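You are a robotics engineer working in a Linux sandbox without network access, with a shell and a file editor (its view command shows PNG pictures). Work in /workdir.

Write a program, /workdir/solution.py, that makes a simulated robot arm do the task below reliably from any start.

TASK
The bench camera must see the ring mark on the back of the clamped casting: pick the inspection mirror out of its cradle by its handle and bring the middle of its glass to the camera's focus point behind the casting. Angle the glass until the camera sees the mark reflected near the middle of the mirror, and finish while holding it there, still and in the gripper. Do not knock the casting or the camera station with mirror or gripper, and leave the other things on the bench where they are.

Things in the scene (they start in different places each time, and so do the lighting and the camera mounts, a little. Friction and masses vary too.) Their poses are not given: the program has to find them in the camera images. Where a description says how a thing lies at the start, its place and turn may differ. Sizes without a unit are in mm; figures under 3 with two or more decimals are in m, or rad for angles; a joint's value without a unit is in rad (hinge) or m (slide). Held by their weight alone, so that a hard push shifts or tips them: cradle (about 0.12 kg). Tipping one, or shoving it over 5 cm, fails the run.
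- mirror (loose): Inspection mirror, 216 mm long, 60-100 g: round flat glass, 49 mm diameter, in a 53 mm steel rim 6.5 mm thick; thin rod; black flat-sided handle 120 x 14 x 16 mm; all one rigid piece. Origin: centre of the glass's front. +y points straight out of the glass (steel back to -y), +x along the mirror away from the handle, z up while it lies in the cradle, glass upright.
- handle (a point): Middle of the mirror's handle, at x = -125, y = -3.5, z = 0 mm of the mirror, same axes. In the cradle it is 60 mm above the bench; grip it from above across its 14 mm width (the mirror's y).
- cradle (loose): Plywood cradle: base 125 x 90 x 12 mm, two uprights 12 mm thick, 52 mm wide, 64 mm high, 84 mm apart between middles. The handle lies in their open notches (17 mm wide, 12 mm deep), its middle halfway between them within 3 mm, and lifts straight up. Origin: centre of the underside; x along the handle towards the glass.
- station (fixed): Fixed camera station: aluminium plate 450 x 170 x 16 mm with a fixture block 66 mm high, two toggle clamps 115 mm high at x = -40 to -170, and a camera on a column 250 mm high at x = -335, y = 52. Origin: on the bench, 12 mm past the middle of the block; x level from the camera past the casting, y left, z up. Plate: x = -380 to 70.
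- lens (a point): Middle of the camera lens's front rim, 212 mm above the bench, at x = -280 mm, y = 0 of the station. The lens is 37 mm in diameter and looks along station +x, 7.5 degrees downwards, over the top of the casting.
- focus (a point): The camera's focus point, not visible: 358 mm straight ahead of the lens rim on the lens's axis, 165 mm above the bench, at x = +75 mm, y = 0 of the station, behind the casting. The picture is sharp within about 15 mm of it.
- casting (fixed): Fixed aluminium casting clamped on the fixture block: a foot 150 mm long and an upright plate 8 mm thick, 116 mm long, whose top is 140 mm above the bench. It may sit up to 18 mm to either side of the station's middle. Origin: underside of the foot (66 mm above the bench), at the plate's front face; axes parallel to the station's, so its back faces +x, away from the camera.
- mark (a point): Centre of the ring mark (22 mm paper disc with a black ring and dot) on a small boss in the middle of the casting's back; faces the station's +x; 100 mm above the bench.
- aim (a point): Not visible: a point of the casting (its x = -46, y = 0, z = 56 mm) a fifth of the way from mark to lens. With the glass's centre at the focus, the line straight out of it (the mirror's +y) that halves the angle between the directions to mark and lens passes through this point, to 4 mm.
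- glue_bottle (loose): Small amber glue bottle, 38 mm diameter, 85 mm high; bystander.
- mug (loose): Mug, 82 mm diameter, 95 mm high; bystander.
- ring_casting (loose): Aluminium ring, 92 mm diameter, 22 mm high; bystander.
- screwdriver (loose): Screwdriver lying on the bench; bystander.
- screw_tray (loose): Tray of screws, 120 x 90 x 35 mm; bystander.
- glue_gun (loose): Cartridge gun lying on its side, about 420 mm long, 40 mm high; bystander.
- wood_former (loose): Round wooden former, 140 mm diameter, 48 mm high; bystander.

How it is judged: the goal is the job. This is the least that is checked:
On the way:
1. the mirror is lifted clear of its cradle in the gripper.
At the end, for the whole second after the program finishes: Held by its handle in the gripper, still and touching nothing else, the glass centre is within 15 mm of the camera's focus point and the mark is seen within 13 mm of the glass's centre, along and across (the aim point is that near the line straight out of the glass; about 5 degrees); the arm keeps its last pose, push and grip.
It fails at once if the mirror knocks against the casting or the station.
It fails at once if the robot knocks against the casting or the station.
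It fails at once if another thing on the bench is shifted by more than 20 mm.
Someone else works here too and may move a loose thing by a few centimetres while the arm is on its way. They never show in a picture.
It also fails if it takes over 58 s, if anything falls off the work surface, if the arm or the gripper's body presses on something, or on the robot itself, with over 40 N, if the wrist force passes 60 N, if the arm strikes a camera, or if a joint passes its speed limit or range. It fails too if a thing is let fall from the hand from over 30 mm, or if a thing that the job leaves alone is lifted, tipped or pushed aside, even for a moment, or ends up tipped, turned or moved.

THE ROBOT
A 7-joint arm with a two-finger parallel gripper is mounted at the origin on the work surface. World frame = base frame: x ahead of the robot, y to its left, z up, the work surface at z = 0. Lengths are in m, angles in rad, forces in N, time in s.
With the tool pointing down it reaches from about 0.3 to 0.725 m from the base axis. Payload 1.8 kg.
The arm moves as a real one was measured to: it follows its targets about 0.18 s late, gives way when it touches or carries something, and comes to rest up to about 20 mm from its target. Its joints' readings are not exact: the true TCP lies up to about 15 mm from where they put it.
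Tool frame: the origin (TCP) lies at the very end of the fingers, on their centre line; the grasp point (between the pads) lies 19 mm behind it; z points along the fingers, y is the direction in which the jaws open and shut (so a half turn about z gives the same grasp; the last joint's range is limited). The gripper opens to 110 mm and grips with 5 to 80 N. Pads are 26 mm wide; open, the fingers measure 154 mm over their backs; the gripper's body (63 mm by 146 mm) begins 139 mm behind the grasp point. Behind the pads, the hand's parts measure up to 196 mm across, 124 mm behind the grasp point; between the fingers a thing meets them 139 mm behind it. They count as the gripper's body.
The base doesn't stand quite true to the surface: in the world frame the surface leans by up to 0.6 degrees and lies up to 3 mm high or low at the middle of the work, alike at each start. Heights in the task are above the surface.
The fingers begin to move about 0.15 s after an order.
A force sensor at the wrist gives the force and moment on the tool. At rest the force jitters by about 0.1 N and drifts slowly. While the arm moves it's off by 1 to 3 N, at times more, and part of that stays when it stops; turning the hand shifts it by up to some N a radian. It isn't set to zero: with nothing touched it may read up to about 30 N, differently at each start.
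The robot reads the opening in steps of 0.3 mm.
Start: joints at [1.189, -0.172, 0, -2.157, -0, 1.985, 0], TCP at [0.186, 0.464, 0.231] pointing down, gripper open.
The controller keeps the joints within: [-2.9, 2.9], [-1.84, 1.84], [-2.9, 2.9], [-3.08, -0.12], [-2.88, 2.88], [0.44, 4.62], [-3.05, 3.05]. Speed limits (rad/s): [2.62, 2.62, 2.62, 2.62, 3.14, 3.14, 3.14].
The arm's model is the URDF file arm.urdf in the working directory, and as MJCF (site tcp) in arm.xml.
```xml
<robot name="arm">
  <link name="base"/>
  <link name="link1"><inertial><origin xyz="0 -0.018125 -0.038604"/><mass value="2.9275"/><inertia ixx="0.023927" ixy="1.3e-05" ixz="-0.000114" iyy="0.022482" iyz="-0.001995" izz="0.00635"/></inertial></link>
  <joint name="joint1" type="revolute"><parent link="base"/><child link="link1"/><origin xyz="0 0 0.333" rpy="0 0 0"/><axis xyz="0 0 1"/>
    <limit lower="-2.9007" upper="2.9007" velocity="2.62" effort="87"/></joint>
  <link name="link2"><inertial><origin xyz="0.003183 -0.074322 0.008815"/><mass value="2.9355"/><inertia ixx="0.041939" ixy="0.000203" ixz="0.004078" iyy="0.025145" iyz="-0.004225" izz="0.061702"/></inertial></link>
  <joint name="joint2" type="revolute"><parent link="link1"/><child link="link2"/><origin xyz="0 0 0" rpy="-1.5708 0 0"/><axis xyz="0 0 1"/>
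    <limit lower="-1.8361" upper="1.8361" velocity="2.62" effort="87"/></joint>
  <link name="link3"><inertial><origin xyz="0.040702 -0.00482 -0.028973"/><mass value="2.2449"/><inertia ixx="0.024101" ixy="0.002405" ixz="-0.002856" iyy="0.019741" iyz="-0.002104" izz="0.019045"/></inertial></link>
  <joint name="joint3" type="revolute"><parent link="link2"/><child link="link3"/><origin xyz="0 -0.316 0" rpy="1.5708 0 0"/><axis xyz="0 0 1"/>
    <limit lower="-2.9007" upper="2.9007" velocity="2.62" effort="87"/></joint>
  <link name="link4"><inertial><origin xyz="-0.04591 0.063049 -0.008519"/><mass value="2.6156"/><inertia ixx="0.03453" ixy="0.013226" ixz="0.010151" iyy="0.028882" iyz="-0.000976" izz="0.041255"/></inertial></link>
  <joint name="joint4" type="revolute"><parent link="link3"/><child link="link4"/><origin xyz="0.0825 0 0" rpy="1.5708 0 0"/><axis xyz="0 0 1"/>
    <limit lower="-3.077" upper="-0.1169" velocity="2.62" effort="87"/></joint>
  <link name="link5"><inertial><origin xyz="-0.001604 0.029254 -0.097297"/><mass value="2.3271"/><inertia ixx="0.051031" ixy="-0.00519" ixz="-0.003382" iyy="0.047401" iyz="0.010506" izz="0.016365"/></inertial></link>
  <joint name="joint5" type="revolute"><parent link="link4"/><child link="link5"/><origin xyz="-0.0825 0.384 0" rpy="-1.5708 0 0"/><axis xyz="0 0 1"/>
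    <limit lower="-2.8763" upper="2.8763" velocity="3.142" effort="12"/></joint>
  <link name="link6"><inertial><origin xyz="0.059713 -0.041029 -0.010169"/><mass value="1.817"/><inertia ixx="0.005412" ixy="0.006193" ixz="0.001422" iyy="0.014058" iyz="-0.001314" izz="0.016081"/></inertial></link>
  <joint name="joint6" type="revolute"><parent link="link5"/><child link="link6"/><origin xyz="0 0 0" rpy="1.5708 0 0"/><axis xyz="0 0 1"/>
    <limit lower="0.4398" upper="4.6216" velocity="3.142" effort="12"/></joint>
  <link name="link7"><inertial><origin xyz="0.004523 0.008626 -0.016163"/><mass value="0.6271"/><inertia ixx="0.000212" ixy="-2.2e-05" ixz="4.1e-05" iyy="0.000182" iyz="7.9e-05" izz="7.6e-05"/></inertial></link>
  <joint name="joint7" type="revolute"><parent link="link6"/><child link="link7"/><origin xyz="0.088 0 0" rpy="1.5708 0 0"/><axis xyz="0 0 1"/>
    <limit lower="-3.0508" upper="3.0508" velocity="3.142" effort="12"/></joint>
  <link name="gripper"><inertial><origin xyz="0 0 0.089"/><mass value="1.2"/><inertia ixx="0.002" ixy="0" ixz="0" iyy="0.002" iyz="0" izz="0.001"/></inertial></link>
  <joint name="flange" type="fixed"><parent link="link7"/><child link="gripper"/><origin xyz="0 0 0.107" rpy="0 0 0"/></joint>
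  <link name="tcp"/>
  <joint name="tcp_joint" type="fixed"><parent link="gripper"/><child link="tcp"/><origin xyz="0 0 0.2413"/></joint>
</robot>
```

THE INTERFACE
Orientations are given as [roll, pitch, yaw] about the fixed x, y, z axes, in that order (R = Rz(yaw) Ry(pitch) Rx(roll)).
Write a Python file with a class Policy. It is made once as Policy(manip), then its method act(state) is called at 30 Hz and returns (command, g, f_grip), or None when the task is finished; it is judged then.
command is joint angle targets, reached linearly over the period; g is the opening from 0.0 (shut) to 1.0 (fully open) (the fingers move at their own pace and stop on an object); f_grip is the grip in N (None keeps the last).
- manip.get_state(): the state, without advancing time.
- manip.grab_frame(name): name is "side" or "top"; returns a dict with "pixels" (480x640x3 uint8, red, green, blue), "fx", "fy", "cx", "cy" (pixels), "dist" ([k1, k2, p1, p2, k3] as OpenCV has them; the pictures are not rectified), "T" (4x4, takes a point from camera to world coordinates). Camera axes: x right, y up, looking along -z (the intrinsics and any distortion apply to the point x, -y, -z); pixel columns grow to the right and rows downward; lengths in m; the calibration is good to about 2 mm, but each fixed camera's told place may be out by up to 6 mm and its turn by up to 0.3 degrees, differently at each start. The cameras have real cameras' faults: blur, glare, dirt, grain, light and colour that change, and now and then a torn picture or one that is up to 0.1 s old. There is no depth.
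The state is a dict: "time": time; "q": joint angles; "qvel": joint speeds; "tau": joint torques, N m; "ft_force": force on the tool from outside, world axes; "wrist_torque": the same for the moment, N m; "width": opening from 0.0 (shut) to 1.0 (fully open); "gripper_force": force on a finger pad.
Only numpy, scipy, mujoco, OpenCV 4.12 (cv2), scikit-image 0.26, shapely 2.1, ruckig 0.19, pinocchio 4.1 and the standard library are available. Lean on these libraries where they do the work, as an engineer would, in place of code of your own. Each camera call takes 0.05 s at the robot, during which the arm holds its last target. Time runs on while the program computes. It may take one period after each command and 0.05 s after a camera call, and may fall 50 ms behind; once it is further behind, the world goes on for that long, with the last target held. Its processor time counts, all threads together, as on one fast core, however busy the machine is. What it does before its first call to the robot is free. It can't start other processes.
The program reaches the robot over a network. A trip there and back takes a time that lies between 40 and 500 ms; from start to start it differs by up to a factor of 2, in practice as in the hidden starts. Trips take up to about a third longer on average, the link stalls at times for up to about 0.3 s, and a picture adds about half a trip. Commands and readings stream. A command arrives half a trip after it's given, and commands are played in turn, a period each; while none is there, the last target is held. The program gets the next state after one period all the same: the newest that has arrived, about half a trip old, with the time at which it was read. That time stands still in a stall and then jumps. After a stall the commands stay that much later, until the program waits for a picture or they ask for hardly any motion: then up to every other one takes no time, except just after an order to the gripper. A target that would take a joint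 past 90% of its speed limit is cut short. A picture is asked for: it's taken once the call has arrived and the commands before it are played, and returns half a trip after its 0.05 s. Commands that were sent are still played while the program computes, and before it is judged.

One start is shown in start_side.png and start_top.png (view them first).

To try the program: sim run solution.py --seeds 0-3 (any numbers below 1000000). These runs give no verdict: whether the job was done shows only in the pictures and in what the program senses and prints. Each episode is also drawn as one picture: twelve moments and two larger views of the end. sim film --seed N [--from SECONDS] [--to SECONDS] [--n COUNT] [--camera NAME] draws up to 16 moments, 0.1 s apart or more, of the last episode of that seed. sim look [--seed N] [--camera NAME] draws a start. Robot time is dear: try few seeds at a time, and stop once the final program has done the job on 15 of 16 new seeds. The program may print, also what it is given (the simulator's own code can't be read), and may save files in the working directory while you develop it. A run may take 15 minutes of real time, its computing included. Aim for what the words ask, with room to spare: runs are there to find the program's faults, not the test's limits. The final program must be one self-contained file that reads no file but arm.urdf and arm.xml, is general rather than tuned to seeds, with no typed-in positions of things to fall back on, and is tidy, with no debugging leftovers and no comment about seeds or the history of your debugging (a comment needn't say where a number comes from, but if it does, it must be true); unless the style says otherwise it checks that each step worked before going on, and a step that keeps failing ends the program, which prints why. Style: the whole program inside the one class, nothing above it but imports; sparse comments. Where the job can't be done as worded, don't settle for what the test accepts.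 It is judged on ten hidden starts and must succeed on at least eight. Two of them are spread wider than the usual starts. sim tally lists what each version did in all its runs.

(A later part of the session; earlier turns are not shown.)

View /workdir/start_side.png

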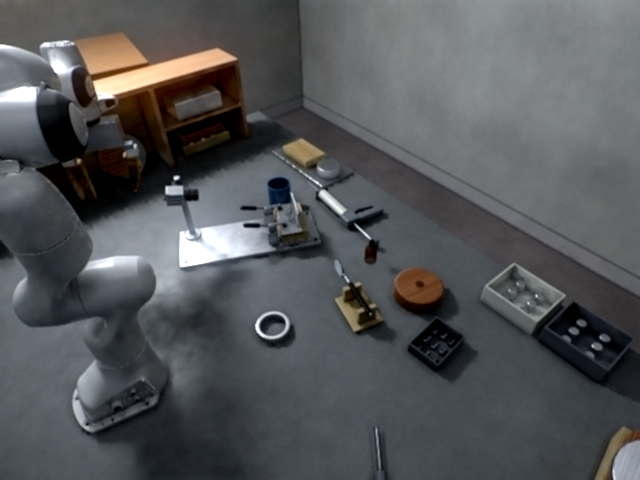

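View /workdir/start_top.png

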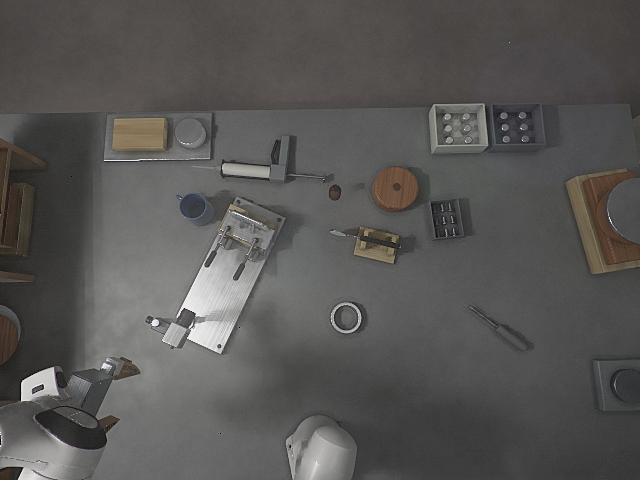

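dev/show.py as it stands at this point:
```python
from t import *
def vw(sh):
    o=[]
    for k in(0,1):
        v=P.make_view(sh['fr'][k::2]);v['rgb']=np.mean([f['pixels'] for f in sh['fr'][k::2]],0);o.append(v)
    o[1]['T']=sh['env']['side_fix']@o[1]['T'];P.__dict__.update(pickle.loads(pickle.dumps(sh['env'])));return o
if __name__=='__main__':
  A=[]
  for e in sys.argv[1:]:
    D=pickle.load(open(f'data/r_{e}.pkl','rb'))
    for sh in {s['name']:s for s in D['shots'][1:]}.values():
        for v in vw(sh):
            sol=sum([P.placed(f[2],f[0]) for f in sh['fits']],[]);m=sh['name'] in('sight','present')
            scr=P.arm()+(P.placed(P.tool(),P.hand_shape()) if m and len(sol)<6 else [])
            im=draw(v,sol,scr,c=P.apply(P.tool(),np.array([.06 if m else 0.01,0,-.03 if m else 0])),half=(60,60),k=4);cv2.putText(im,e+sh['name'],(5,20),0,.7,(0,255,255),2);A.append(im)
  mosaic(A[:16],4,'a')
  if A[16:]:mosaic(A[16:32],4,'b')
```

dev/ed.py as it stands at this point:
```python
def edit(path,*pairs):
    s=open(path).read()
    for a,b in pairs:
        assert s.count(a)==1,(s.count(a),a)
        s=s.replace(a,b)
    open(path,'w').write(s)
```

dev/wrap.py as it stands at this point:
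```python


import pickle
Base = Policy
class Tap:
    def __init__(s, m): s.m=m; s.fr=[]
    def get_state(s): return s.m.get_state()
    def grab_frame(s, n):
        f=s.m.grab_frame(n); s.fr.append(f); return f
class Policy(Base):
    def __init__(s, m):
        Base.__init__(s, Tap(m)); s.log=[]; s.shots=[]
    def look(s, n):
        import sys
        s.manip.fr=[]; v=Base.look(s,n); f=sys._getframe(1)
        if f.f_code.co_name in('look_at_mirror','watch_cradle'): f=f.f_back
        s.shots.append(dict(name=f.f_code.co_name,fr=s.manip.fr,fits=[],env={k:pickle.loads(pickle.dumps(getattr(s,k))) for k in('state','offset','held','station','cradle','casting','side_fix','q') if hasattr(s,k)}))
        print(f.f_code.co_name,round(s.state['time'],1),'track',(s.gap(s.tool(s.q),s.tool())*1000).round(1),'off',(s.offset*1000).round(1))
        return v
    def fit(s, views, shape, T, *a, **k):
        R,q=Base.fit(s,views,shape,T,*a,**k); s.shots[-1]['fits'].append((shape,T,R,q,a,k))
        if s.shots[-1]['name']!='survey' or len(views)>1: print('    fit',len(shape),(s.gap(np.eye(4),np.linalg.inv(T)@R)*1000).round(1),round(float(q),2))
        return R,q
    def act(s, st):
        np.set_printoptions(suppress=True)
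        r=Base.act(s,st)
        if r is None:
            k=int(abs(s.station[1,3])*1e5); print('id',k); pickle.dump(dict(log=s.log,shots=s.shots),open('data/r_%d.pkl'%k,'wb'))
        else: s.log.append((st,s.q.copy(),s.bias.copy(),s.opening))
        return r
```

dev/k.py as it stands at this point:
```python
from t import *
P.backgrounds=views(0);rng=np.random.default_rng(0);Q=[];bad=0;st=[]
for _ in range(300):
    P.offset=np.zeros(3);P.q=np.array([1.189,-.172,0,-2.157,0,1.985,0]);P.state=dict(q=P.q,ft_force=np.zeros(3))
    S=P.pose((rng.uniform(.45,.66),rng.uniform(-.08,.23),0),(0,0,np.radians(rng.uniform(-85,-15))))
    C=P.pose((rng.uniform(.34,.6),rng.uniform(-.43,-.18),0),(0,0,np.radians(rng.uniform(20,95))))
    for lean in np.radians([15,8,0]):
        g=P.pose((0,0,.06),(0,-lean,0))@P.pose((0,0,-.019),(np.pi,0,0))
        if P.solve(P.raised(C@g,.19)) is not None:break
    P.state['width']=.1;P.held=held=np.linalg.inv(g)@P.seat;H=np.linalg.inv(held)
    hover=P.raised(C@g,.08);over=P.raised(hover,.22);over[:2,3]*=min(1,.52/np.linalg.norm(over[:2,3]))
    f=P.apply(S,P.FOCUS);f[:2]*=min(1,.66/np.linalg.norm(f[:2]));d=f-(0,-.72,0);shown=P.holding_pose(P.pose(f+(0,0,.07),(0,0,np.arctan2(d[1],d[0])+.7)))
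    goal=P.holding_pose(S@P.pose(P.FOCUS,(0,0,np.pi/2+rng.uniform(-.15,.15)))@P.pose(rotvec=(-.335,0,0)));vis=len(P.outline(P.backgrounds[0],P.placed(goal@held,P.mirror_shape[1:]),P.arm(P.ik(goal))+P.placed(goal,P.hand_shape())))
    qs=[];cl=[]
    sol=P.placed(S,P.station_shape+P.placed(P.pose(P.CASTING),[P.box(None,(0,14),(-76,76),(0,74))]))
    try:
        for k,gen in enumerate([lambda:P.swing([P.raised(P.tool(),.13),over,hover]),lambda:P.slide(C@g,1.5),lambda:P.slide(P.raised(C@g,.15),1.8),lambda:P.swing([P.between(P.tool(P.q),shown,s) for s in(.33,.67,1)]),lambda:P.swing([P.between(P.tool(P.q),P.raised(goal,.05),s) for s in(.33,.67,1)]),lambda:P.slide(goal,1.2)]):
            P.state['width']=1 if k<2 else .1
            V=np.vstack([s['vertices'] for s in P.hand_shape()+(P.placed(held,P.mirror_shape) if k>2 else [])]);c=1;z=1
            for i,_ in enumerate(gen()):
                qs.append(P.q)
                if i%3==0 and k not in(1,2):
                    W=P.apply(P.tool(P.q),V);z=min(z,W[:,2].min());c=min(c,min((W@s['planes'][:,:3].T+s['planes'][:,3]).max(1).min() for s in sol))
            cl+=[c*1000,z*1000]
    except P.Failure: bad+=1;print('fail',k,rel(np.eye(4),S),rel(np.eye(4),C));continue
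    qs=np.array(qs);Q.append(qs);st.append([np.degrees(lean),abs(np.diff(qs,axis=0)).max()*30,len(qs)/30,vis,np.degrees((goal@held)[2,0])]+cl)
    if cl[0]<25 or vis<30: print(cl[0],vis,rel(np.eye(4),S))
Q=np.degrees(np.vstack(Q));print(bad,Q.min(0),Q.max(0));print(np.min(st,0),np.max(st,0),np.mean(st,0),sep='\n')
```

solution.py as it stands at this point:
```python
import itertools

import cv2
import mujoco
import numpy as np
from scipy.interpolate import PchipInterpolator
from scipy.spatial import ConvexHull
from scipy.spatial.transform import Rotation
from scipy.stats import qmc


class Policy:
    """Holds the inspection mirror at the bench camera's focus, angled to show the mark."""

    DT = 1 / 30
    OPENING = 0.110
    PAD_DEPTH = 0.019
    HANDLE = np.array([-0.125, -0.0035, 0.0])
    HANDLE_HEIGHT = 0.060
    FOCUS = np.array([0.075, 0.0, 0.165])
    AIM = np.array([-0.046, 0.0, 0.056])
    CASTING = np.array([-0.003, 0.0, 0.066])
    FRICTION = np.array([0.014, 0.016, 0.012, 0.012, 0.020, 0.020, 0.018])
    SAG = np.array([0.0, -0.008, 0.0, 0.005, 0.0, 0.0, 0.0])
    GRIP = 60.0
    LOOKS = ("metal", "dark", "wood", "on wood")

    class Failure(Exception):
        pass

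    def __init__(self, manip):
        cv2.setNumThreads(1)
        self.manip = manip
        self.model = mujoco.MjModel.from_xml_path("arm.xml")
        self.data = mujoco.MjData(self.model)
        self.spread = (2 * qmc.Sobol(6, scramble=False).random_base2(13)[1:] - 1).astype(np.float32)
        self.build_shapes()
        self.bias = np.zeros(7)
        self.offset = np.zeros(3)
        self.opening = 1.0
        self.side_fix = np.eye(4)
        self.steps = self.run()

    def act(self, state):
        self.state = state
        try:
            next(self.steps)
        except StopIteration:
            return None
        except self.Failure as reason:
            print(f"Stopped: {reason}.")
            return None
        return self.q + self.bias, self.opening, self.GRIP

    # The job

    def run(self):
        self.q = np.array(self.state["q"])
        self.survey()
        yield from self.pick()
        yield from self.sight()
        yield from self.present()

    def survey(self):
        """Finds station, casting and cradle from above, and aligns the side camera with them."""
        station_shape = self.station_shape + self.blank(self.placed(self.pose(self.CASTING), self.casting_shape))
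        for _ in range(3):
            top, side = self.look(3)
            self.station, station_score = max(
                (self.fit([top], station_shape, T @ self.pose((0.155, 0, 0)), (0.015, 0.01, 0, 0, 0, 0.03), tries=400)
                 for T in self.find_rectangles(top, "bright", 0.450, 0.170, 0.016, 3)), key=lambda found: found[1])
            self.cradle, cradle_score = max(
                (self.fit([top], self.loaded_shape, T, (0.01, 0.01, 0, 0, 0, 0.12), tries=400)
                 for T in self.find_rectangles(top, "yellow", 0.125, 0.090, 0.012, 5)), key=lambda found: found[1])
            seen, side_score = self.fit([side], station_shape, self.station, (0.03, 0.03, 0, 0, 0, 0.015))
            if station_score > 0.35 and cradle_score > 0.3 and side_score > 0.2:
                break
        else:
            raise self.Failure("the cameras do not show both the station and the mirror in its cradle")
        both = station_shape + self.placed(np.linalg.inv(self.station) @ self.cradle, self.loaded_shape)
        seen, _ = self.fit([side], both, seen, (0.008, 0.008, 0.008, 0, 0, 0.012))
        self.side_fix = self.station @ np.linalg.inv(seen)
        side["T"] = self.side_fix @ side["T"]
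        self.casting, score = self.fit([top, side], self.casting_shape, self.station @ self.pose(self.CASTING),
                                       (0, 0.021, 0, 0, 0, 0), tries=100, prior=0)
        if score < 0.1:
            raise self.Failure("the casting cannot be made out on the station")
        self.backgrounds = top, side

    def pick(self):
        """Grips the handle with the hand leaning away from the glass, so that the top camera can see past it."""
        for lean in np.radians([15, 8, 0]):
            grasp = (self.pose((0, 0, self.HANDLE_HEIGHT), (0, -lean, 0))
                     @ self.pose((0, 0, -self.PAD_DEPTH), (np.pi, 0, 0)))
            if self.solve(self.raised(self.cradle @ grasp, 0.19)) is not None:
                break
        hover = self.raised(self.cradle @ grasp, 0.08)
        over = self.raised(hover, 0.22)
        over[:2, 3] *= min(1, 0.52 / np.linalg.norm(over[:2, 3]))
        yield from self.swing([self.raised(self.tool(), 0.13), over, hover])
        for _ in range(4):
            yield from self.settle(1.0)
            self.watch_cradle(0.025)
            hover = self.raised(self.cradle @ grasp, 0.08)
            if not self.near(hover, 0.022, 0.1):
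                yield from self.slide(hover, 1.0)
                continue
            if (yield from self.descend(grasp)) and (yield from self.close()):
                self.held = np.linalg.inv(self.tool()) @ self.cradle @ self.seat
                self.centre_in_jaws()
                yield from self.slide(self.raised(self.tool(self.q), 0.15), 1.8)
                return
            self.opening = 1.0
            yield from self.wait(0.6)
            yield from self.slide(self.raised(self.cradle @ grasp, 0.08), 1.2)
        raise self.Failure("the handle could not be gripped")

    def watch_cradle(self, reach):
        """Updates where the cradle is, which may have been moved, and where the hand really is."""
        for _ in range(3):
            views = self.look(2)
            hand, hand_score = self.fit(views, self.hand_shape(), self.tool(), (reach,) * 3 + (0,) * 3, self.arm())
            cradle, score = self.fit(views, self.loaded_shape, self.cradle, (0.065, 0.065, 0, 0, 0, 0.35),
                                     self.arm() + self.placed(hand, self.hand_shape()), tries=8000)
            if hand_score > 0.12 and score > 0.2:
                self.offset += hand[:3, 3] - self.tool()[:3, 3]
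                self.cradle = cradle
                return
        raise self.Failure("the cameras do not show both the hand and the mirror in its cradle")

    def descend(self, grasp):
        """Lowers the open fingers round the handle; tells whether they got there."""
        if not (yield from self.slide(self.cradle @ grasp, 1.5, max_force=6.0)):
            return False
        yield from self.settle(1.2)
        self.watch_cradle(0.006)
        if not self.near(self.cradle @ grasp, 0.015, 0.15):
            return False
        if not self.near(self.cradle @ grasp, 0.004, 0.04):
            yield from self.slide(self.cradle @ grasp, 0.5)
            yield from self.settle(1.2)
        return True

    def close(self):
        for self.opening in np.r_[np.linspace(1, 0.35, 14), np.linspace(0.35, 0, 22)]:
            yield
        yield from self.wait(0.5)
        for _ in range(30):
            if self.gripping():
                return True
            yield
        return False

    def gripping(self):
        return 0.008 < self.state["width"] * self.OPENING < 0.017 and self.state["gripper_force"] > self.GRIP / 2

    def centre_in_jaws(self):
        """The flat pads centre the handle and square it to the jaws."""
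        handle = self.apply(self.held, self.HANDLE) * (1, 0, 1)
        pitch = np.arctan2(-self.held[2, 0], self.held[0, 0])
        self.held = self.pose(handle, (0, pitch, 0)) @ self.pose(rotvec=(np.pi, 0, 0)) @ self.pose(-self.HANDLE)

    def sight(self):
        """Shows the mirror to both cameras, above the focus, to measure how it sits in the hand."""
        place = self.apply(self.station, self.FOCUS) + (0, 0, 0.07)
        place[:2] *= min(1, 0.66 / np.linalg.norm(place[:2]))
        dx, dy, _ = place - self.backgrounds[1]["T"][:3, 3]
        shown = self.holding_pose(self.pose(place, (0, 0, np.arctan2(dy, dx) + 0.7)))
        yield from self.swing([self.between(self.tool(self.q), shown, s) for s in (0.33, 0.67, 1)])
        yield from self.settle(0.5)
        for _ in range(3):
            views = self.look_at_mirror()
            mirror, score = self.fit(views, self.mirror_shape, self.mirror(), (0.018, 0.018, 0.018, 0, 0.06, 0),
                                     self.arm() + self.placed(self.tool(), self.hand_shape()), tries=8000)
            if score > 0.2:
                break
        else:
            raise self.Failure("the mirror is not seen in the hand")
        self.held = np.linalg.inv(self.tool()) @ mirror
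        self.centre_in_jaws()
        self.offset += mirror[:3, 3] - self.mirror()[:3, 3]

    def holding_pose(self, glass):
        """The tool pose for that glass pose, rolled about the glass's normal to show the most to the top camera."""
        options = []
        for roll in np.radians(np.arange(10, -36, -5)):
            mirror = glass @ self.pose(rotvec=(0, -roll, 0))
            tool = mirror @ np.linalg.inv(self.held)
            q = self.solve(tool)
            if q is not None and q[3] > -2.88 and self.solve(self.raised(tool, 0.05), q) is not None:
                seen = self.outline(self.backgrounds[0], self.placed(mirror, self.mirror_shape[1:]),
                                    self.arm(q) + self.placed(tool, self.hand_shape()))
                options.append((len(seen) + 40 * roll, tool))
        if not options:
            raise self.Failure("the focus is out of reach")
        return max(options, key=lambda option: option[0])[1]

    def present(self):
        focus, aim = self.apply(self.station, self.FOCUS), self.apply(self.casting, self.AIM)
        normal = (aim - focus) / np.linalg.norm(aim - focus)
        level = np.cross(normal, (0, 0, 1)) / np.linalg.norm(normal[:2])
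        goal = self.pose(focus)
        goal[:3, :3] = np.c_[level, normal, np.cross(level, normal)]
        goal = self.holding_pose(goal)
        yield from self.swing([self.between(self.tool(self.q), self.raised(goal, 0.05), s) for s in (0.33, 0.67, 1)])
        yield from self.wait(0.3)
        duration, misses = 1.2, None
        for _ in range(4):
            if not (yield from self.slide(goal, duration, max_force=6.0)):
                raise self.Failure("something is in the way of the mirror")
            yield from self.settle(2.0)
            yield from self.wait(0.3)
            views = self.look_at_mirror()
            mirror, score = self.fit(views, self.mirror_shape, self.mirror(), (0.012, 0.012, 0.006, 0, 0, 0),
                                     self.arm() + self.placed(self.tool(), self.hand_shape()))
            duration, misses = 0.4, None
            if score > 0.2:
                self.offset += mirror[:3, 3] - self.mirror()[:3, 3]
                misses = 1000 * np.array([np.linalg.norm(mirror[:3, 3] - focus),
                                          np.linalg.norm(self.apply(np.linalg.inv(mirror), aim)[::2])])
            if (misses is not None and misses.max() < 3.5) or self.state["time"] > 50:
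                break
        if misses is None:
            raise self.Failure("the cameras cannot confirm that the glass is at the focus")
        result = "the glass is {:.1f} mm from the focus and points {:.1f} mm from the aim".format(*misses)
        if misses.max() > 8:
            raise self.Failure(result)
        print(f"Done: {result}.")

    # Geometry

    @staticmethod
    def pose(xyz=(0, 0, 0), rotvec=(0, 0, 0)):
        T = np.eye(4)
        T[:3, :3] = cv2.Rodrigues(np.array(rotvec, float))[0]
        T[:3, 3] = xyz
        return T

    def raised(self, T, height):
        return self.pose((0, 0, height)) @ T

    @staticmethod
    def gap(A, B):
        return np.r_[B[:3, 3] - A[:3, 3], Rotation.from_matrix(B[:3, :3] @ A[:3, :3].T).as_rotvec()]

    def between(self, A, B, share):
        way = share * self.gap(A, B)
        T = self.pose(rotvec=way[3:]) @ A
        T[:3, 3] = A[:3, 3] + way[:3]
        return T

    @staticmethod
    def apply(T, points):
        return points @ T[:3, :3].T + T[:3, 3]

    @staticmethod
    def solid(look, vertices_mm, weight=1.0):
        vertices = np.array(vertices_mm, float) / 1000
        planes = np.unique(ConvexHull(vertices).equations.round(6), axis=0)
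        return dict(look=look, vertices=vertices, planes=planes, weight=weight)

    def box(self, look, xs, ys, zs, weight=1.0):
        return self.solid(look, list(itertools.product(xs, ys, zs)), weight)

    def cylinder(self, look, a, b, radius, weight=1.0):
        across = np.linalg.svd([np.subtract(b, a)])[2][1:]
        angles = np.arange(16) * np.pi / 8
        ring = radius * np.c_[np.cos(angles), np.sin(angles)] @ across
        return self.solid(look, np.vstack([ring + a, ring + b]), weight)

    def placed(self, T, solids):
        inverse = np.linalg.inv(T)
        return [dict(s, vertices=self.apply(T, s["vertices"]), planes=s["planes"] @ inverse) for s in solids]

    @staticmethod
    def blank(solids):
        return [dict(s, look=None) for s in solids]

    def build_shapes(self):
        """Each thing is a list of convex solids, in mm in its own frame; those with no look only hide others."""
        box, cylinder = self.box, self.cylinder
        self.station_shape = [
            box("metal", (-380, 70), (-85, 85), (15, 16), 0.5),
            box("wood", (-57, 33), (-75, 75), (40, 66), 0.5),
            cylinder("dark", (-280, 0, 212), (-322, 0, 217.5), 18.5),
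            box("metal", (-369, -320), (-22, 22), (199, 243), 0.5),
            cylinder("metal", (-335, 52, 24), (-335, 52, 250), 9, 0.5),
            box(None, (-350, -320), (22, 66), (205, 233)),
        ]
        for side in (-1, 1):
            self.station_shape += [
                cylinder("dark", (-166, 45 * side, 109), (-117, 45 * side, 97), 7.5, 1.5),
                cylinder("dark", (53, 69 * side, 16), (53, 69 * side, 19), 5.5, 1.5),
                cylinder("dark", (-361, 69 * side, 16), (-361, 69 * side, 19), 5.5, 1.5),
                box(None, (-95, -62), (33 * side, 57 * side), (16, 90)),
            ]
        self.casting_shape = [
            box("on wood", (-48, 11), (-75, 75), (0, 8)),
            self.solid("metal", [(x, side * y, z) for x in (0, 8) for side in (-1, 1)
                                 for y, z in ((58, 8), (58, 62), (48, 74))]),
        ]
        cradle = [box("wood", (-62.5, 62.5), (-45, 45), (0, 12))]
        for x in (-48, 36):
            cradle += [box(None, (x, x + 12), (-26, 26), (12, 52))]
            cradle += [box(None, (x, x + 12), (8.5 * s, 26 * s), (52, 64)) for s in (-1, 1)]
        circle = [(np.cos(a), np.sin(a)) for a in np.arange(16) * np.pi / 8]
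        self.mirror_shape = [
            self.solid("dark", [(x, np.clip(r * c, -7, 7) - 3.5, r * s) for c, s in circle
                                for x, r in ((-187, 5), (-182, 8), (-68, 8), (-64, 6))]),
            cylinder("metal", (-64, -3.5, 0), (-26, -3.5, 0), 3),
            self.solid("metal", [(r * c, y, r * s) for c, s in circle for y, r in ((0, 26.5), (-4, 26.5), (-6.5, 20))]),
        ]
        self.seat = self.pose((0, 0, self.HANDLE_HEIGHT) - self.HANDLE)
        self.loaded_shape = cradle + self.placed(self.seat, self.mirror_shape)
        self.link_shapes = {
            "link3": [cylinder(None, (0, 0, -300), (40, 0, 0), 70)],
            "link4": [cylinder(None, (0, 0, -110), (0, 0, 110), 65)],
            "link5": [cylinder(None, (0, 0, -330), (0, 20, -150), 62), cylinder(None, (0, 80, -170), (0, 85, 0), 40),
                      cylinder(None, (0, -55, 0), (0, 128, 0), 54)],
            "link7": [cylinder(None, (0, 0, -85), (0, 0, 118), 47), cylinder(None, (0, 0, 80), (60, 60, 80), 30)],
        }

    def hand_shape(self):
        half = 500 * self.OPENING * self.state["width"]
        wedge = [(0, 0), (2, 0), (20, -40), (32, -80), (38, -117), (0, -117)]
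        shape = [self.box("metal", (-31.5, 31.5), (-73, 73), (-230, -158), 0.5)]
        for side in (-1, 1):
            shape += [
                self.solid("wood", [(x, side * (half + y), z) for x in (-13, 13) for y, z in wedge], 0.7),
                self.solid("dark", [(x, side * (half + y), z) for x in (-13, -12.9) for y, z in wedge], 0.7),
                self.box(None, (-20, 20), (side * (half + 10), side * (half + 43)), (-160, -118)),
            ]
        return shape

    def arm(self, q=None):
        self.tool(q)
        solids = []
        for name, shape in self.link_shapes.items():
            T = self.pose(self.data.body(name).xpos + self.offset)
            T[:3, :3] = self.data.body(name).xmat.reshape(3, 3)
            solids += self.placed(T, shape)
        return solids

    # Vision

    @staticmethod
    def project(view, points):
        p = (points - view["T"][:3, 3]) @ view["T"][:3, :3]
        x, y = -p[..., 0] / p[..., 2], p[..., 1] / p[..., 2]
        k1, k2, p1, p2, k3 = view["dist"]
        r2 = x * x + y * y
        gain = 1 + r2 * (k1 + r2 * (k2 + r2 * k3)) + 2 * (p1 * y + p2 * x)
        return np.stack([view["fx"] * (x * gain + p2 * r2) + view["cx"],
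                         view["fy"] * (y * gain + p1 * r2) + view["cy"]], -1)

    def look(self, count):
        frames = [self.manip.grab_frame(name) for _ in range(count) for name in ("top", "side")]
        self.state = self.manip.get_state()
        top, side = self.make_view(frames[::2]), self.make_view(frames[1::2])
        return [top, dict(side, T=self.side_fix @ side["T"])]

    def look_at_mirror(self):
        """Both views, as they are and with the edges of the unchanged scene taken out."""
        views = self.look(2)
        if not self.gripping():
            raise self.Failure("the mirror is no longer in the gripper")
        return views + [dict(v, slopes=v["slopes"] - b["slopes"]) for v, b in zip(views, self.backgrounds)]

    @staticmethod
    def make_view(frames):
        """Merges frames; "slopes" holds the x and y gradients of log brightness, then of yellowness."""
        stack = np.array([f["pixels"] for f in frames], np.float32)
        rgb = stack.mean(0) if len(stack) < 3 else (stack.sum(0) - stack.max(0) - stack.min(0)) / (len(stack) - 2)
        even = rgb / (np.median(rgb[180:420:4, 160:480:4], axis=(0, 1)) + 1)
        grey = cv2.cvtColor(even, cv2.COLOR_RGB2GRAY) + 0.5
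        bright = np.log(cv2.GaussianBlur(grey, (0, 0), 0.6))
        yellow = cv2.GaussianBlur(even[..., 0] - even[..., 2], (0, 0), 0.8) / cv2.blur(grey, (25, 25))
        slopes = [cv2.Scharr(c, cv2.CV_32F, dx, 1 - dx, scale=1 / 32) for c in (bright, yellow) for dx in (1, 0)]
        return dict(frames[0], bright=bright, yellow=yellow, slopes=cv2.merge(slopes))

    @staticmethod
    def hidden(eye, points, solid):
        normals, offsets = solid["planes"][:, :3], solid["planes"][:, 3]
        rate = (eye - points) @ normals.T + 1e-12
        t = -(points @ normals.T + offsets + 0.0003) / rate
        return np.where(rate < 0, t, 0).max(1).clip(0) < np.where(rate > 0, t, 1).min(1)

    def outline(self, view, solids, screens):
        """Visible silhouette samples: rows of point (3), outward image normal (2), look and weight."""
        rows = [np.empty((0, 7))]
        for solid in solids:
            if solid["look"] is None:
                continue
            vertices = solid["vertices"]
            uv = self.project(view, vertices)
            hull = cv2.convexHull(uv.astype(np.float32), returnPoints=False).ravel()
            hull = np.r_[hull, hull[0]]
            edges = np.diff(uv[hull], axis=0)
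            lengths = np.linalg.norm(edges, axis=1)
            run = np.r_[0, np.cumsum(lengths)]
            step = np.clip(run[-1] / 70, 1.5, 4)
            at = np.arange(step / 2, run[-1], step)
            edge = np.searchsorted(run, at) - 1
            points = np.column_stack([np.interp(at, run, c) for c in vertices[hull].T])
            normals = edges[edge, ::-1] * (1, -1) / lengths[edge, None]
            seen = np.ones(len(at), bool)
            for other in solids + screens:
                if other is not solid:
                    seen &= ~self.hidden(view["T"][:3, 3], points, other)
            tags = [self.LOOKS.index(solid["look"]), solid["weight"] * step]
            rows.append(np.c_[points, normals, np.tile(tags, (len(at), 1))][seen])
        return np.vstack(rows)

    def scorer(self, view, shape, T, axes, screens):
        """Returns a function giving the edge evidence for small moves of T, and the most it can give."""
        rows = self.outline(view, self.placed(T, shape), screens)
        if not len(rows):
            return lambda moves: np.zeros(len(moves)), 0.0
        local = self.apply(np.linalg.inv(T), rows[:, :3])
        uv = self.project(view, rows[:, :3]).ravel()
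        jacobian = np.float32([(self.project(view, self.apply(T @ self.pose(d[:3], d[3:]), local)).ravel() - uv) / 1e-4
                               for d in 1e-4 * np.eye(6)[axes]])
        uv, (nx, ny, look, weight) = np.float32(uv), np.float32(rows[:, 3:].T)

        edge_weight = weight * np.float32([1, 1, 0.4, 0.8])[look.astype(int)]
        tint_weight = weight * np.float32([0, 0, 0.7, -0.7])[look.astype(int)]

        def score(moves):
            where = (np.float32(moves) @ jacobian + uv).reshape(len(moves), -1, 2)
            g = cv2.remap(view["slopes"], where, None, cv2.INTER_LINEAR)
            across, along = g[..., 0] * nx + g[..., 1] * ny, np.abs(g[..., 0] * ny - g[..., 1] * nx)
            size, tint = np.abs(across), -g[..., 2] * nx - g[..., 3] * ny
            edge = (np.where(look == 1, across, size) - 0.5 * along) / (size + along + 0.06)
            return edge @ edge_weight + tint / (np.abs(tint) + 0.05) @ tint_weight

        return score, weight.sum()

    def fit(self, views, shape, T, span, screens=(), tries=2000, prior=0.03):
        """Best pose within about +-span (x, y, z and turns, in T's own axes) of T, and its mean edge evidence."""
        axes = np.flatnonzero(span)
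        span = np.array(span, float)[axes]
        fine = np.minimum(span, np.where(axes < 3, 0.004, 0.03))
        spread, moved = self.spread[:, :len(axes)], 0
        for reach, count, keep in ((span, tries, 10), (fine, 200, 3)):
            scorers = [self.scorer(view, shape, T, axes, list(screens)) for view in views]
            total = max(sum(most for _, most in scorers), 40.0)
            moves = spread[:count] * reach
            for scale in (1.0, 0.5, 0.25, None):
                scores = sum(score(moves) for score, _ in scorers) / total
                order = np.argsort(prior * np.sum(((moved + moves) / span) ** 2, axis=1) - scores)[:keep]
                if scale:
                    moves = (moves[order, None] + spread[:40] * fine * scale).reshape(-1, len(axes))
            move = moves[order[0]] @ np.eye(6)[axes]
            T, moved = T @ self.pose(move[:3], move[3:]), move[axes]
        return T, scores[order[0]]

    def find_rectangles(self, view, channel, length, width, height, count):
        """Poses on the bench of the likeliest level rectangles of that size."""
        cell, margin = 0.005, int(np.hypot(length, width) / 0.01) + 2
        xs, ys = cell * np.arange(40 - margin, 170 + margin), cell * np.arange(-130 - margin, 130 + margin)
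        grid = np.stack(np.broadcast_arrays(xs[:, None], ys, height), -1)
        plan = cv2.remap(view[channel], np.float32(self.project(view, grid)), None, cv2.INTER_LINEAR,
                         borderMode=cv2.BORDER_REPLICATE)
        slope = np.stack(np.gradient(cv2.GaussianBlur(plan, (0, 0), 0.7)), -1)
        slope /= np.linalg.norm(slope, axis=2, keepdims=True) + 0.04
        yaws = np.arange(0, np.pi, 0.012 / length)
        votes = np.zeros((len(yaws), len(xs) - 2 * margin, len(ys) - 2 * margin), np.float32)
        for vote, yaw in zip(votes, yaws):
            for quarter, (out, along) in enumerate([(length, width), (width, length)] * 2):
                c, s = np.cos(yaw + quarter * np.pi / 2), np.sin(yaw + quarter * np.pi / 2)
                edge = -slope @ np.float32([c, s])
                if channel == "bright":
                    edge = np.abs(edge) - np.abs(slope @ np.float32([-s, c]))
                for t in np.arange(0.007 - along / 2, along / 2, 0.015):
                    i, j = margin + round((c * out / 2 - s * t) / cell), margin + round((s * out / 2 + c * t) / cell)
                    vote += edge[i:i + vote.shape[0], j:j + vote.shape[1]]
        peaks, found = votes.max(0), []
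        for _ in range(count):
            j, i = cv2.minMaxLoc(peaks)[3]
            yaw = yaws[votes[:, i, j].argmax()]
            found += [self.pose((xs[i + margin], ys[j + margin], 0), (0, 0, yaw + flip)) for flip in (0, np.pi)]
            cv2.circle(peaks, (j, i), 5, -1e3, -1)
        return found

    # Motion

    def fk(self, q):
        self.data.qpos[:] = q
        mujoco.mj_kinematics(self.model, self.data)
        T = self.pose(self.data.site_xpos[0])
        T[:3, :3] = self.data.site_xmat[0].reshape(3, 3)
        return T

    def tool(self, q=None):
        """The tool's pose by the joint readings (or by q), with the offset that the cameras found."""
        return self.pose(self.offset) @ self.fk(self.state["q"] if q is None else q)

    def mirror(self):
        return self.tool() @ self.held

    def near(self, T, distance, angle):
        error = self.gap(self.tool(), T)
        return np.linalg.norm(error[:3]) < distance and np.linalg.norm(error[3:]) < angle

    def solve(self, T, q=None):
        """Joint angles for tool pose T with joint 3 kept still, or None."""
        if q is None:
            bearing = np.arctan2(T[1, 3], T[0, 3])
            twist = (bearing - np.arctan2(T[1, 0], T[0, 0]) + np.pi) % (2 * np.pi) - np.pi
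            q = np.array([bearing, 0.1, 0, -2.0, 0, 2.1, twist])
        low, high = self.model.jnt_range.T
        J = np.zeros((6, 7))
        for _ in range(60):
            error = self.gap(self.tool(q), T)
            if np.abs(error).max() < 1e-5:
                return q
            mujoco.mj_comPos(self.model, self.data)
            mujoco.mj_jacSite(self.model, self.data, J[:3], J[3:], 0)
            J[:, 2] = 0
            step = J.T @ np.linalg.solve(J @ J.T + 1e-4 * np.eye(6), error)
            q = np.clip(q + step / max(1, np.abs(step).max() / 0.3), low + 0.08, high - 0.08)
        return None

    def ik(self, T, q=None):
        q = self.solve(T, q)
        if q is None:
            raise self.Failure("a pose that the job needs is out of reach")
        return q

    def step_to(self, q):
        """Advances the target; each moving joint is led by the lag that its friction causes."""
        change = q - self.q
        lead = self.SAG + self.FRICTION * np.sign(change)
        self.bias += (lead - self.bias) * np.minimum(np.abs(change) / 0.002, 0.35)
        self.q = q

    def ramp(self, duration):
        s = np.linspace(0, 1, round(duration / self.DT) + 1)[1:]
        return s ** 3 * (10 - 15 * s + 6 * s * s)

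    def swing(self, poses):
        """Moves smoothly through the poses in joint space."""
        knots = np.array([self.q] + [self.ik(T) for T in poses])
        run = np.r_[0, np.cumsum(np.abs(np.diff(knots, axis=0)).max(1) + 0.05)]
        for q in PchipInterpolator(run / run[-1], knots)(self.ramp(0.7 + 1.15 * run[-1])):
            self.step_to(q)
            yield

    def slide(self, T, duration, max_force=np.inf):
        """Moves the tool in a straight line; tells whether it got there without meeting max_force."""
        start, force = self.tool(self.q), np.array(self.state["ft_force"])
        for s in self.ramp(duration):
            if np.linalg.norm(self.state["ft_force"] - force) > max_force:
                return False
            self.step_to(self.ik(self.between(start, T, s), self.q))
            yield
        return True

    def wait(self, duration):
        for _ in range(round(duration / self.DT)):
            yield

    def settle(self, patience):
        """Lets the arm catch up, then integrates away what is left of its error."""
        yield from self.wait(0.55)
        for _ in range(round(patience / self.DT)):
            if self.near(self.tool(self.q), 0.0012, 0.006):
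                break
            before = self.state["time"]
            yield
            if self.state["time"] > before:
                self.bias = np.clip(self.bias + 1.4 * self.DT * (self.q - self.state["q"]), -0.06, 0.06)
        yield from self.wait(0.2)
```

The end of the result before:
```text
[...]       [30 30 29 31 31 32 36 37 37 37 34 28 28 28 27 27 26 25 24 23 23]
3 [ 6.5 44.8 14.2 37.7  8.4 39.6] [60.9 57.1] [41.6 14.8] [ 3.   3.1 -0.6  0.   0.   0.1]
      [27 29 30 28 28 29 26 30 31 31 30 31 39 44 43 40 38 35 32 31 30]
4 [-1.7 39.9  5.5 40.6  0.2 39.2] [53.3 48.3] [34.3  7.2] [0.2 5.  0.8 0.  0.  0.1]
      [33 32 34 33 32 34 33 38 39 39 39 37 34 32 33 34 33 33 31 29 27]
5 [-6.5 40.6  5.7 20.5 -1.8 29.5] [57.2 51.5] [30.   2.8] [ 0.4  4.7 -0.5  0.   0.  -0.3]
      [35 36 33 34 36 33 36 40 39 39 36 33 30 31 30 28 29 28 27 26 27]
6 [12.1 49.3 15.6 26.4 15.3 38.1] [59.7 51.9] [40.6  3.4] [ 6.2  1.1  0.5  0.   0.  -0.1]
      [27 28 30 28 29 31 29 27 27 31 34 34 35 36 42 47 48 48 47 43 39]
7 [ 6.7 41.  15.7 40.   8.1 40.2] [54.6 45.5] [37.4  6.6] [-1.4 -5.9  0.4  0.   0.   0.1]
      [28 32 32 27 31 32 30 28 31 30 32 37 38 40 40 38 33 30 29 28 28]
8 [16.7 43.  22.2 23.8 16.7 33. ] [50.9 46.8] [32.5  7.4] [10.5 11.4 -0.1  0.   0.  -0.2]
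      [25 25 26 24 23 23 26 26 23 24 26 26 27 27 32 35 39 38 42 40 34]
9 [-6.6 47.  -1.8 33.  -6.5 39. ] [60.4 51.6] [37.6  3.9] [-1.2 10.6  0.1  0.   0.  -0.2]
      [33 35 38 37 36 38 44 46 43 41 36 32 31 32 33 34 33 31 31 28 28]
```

```bash
cd /workdir; cat > dev/g.py <<'E'
from show import *
import itertools
Z=[]
for i in range(10):
    fr=[f for k,f in pickle.load(open(f'data/s{i}.pkl','rb'))]
    class M:
        it=iter(fr*3)
        def grab_frame(s,n):return next(s.it)
        def get_state(s):return {}
    P.manip=M();P.side_fix=np.eye(4);P.survey();Z.append((P.station@P.pose(P.CASTING),P.backgrounds))
ys=np.arange(-21,21.1,.5)
def ev(sh,k=0,scr=[]):
    o=[]
    for C,B in Z:
        sc,m=P.scorer(B[k],sh,C,[1],P.placed(C,scr));s=sc(ys[:,None]/1000)/m;o.append((s.max()*100,ys[s.argmax()]))
    o=np.array(o);return round(o[:,0].mean(),1),o[:,1]
R=[(*ev([P.box('on wood',(a,b),(-l,l),(z0,h))],0,P.casting_shape[1:]),(a,b,l,z0,h)) for a,b,l,(z0,h) in itertools.product((-50,-48,-46),(9,11,13),(73,74,75),((0,3),(0,5),(0,8),(4,5),(7,8)))]
for r in sorted(R,key=lambda r:-r[0])[:6]:print(r)
for k in(0,1):
  R=[(*ev([P.solid('metal',[(x,s*y,z) for x in(x0,x0+8) for s in(-1,1) for y,z in((58,8),(58,z1),(y1,74))])],k),(x0,z1,y1)) for x0,z1,y1 in itertools.product((-2,-1,0,1,3),(45,55,62,68),(40,44,48,52))]
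  for r in sorted(R,key=lambda r:-r[0])[:4]:print(k,r)
for e in(4274,3856,1446):
    sh=pickle.load(open(f'data/r_{e}.pkl','rb'))['shots'][-1];V=vw(sh);scr=P.arm()+P.placed(P.tool(),P.hand_shape());M=P.mirror()
    for r in(0,7,9,11,13):
        R,q=P.fit(V,P.mirror_shape+([P.cylinder('dark',(0,-6.5,0),(0,-7,0),r)] if r else []),M,(.015,.015,.015,0,.05,0),scr,tries=8000,prior=.003);print(e,r,rel(M,R),round(q,3))
E
OMP_NUM_THREADS=1 python dev/g.py
```

```text
(np.float64(56.4), array([-2.5, 15.5, -5. ,  7.5, -3. , -5. , 14.5,  5. , 16. , -6. ]), (-48, 13, 73, 0, 8))
(np.float64(56.0), array([-2. , 15.5, -4. ,  8.5, -3. , -4. , 14.5,  6. , 16. , -5.5]), (-48, 13, 73, 0, 5))
(np.float64(56.0), array([-2. , 16. , -5. ,  8. , -3. , -5. , 15. ,  6. , 16.5, -5.5]), (-48, 13, 74, 0, 5))
(np.float64(55.9), array([-3. , 16. , -6. ,  7.5, -2. , -5.5, 14. ,  5.5, 16.5, -5.5]), (-48, 13, 74, 0, 8))
(np.float64(55.9), array([-2.5, 16. , -4.5,  7.5, -3.5, -5. , 14.5,  5. , 16. , -6. ]), (-48, 13, 74, 4, 5))
(np.float64(55.5), array([-2. , 15.5, -4. ,  7. , -3. , -4. , 13.5,  5.5, 15.5, -5.5]), (-48, 13, 73, 4, 5))
0 (np.float64(36.3), array([ -1. ,   1.5,  -2.5,  13.5,  -0.5, -20. ,  18.5,   3.5,  18. ,  -2. ]), (3, 45, 40))
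0 (np.float64(36.2), array([ -3.5,   2.5,  -5. ,   9. ,  -3. , -19. ,  15. ,   8. ,  12.5,  -2.5]), (-1, 55, 40))
0 (np.float64(36.2), array([  4. ,   1.5,   0.5,  13.5,  -0.5, -20. ,  19.5,   3.5,  17.5,  -2. ]), (3, 45, 44))
0 (np.float64(36.1), array([-16.5,   2.5,  -5. ,  10. ,  -2.5, -19. ,  15. ,   8. ,  12.5,  -2.5]), (-1, 55, 44))
1 (np.float64(34.8), array([ 0. , 17.5, -4. ,  9.5,  5.5,  7. , 19. , 13. , 19.5, -3. ]), (1, 55, 40))
1 (np.float64(34.7), array([ 0.5, 19. , -4.5, 11.5,  5.5,  8.5, 21. , 12.5, 21. , -3. ]), (0, 55, 40))
1 (np.float64(34.7), array([ 1. , 16. , -3. , 11. ,  4.5,  8. , 18. , 11. , 20. , -2.5]), (1, 62, 40))
1 (np.float64(34.6), array([  0.5,  17. , -17.5,  11. ,   5.5,   7.5,  15. ,   5. ,  19.5,  -3. ]), (1, 55, 44))
4274 0 [ 0.8  0.3 -3.4  0.   1.7  0. ] 0.434
4274 7 [ 0.4 -0.  -3.3  0.   1.8 -0. ] 0.44
4274 9 [ 0.3 -0.1 -3.2  0.   1.6 -0. ] 0.45
4274 11 [ 0.7  0.4 -3.7  0.   1.7 -0. ] 0.453
4274 13 [ 0.4 -0.  -3.3  0.   1.8 -0. ] 0.453
3856 0 [ 0.2 -0.4 -4.1  0.   2.8  0. ] 0.441
3856 7 [ 0.6  0.4 -5.   0.   2.6  0. ] 0.444
3856 9 [ 1.   0.7 -5.5  0.   2.9  0. ] 0.448
3856 11 [ 0.1 -0.1 -4.5  0.   2.8  0. ] 0.449
3856 13 [ 0.6  0.7 -5.3 -0.   2.7  0. ] 0.442
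1446 0 [  2.3   1.  -12.   -0.    2.2  -0. ] 0.396
1446 7 [ 1.6  0.7 -7.7 -0.   0.4 -0. ] 0.416
1446 9 [ 1.8  0.8 -8.8  0.   0.8 -0. ] 0.418
1446 11 [ 1.7  0.8 -8.8 -0.   0.7 -0. ] 0.423
1446 13 [ 1.9  0.8 -9.1  0.   0.9 -0. ] 0.42
```

```bash
cd /workdir; python - <<'E'
import sys;sys.path.insert(0,'dev')
from ed import edit
s=open('solution.py').read()
a=s.index("    def sight(self)");b=s.index("    # Geometry")
s=s[:a]+'''    def present(self):
        """Brings the glass to the focus, pointing at the aim, and corrects it by what the cameras show."""
        focus, aim = self.apply(self.station, self.FOCUS), self.apply(self.casting, self.AIM)
        normal = (aim - focus) / np.linalg.norm(aim - focus)
        level = np.cross(normal, (0, 0, 1)) / np.linalg.norm(normal[:2])
        goal = self.pose(focus)
        goal[:3, :3] = np.c_[level, normal, np.cross(level, normal)]
        goal, shown = self.choose_poses(goal)
        yield from self.carry(shown)
        yield from self.wait(0.8)
        if not any(self.sight(self.offset, self.held, (0.022, 0.022, 0.022, 0, 0.07, 0)) for _ in range(3)):
            raise self.Failure("the mirror is not seen in the hand")
        offset, held, duration = self.offset, self.held, 1.2
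        yield from self.carry(self.raised(goal, self.CLEARANCE))
        for _ in range(4):
            if not (yield from self.slide(self.holding(goal), duration, max_force=6.0)):
                raise self.Failure("something is in the way of the mirror")
            yield from self.settle(2.0)
            seen, duration = self.sight(offset, held, (0.012, 0.012, 0.008, 0, 0.025, 0.025)), 0.4
            misses = 1000 * np.array([np.linalg.norm(self.mirror()[:3, 3] - focus),
                                      np.linalg.norm(self.apply(np.linalg.inv(self.mirror()), aim)[::2])])
            if (seen and misses.max() < 3.0) or self.state["time"] > 50:
                break
        if not seen:
            raise self.Failure("the cameras cannot confirm that the glass is at the focus")
        result = "the glass is {:.1f} mm from the focus and points {:.1f} mm from the aim".format(*misses)
        if misses.max() > 8:
            raise self.Failure(result)
        print(f"Done: {result}.")

    def choose_poses(self, glass):
        """The final pose, rolled about the glass's normal for the top camera, and one above it that both can see."""
        top, side = self.backgrounds
        rolled = {roll: glass @ self.pose(rotvec=(0, -roll, 0)) for roll in np.radians(np.arange(10, -36, -5))}
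        goal = rolled[max(rolled, key=lambda roll: self.glass_in_view(rolled[roll], [top]) + roll)]
        turned = {turn: self.raised(goal, self.CLEARANCE) @ self.pose(rotvec=turn * goal[2, :3])
                  for turn in np.radians(np.arange(-30, 61, 10))}
        shown = turned[max(turned, key=lambda turn: self.glass_in_view(turned[turn], [top, side]) - 0.3 * abs(turn))]
        return goal, shown

    def glass_in_view(self, mirror, views):
        """The share of the space round glass and rod that the worst view sees; -9 if the pose is out of reach."""
        q = self.solve(self.holding(mirror))
        if q is None or q[3] < -2.88:
            return -9
        points = self.apply(mirror, self.spread[:60, :3] * (0.04, 0.025, 0.025) - (0.015, 0, 0))
        screens = self.arm(q) + self.placed(self.holding(mirror), self.hand_shape())
        return min(1 - np.any([self.hidden(v["T"][:3, 3], points, s) for s in screens], axis=0).mean() for v in views)

    def carry(self, mirror):
        if not self.near(self.holding(mirror), 0.025, 0.1):
            yield from self.swing([self.between(self.tool(self.q), self.holding(mirror), s) for s in (0.33, 0.67, 1)])

    def sight(self, offset, held, span):
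        """Measures the held mirror's pose near where offset and held put it; tells whether it was seen."""
        views = self.look(2)
        if not self.gripping():
            raise self.Failure("the mirror is no longer in the gripper")
        views += [dict(v, slopes=v["slopes"] - b["slopes"]) for v, b in zip(views, self.backgrounds)]
        expected = self.pose(offset - self.offset) @ self.tool() @ held
        mirror, score = self.fit(views, self.mirror_shape, expected, span,
                                 self.arm() + self.placed(self.tool(), self.hand_shape()), tries=8000)
        if score < 0.2:
            return False
        self.offset = offset + mirror[:3, 3] - expected[:3, 3]
        self.held = np.linalg.inv(self.tool()) @ mirror
        return True

'''+s[b:]
open('solution.py','w').write(s)
edit('solution.py',
("        yield from self.sight()\n",""),
("    GRIP = 60.0\n","    GRIP = 60.0\n    CLEARANCE = 0.06\n"),
("self.fit([top, side], self.casting_shape","self.fit([top], self.casting_shape"),
("if score < 0.1:","if score < 0.2:"),
('(-48, 11), (-75, 75), (0, 8)','(-48, 12), (-74, 74), (0, 7)'),
('''self.solid("metal", [(x, side * y, z) for x in (0, 8) for side in (-1, 1)
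                                 for y, z in ((58, 8), (58, 62), (48, 74))]),''','box(None, (0, 8), (-58, 58), (7, 74)),'),
("(-6.5, 20))]),\n",'(-6.5, 20))]),\n            cylinder("dark", (0, -6.5, 0), (0, -7, 0), 11, 0.7),\n'),
("self.watch_cradle(0.025)","self.watch_cradle(0.028)"),
("(reach,) * 3 + (0,) * 3, self.arm())","(reach, reach, reach, 0, 0, 0),\n                                        self.arm(), tries=4000)"),
("self.offset += hand","self.offset = self.offset + hand"),
)
edit('dev/wrap.py',("in('look_at_mirror','watch_cradle')","in('sight','watch_cradle')"),("name=f.f_code.co_name,","name=f.f_code.co_name.replace('<genexpr>','sight'),"))
edit('dev/k.py',("    goal=P.holding_pose(S@","    gm,shown=P.choose_poses(S@"),(";vis=len(P.outline(P.backgrounds[0],P.placed(goal@held,P.mirror_shape[1:]),P.arm(P.ik(goal))+P.placed(goal,P.hand_shape())))",";goal=P.holding(gm);vis=100*P.glass_in_view(shown,P.backgrounds);turn=np.degrees(P.gap(gm,shown)[5]);shown=P.holding(shown)"),
(";shown=P.holding_pose(P.pose(f+(0,0,.07),(0,0,np.arctan2(d[1],d[0])+.7)))",""),("if cl[0]<25 or vis<30: print(cl[0],vis,","if len(st)<15 or vis<70 or min(cl[6::2])<22: print(round(min(cl[6::2])),round(vis),round(turn),"))
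E
OMP_NUM_THREADS=1 python dev/k.py
```

```text
Traceback (most recent call last):
  File "/workdir/dev/k.py", line 13, in <module>
    gm,shown=P.choose_poses(S@P.pose(P.FOCUS,(0,0,np.pi/2+rng.uniform(-.15,.15)))@P.pose(rotvec=(-.335,0,0)));goal=P.holding(gm);vis=100*P.glass_in_view(shown,P.backgrounds);turn=np.degrees(P.gap(gm,shown)[5]);shown=P.holding(shown)
             ~~~~~~~~~~~~~~^^^^^^^^^^^^^^^^^^^^^^^^^^^^^^^^^^^^^^^^^^^^^^^^^^^^^^^^^^^^^^^^^^^^^^^^^^^^^^^^^^
  File "/workdir/solution.py", line 198, in choose_poses
    goal = rolled[max(rolled, key=lambda roll: self.glass_in_view(rolled[roll], [top]) + roll)]
                  ~~~^^^^^^^^^^^^^^^^^^^^^^^^^^^^^^^^^^^^^^^^^^^^^^^^^^^^^^^^^^^^^^^^^^^^^^^^^
  File "/workdir/solution.py", line 198, in <lambda>
    goal = rolled[max(rolled, key=lambda roll: self.glass_in_view(rolled[roll], [top]) + roll)]
                                               ~~~~~~~~~~~~~~~~~~^^^^^^^^^^^^^^^^^^^^^
  File "/workdir/solution.py", line 206, in glass_in_view
    q = self.solve(self.holding(mirror))
                   ^^^^^^^^^^^^
AttributeError: 'Policy' object has no attribute 'holding'
```

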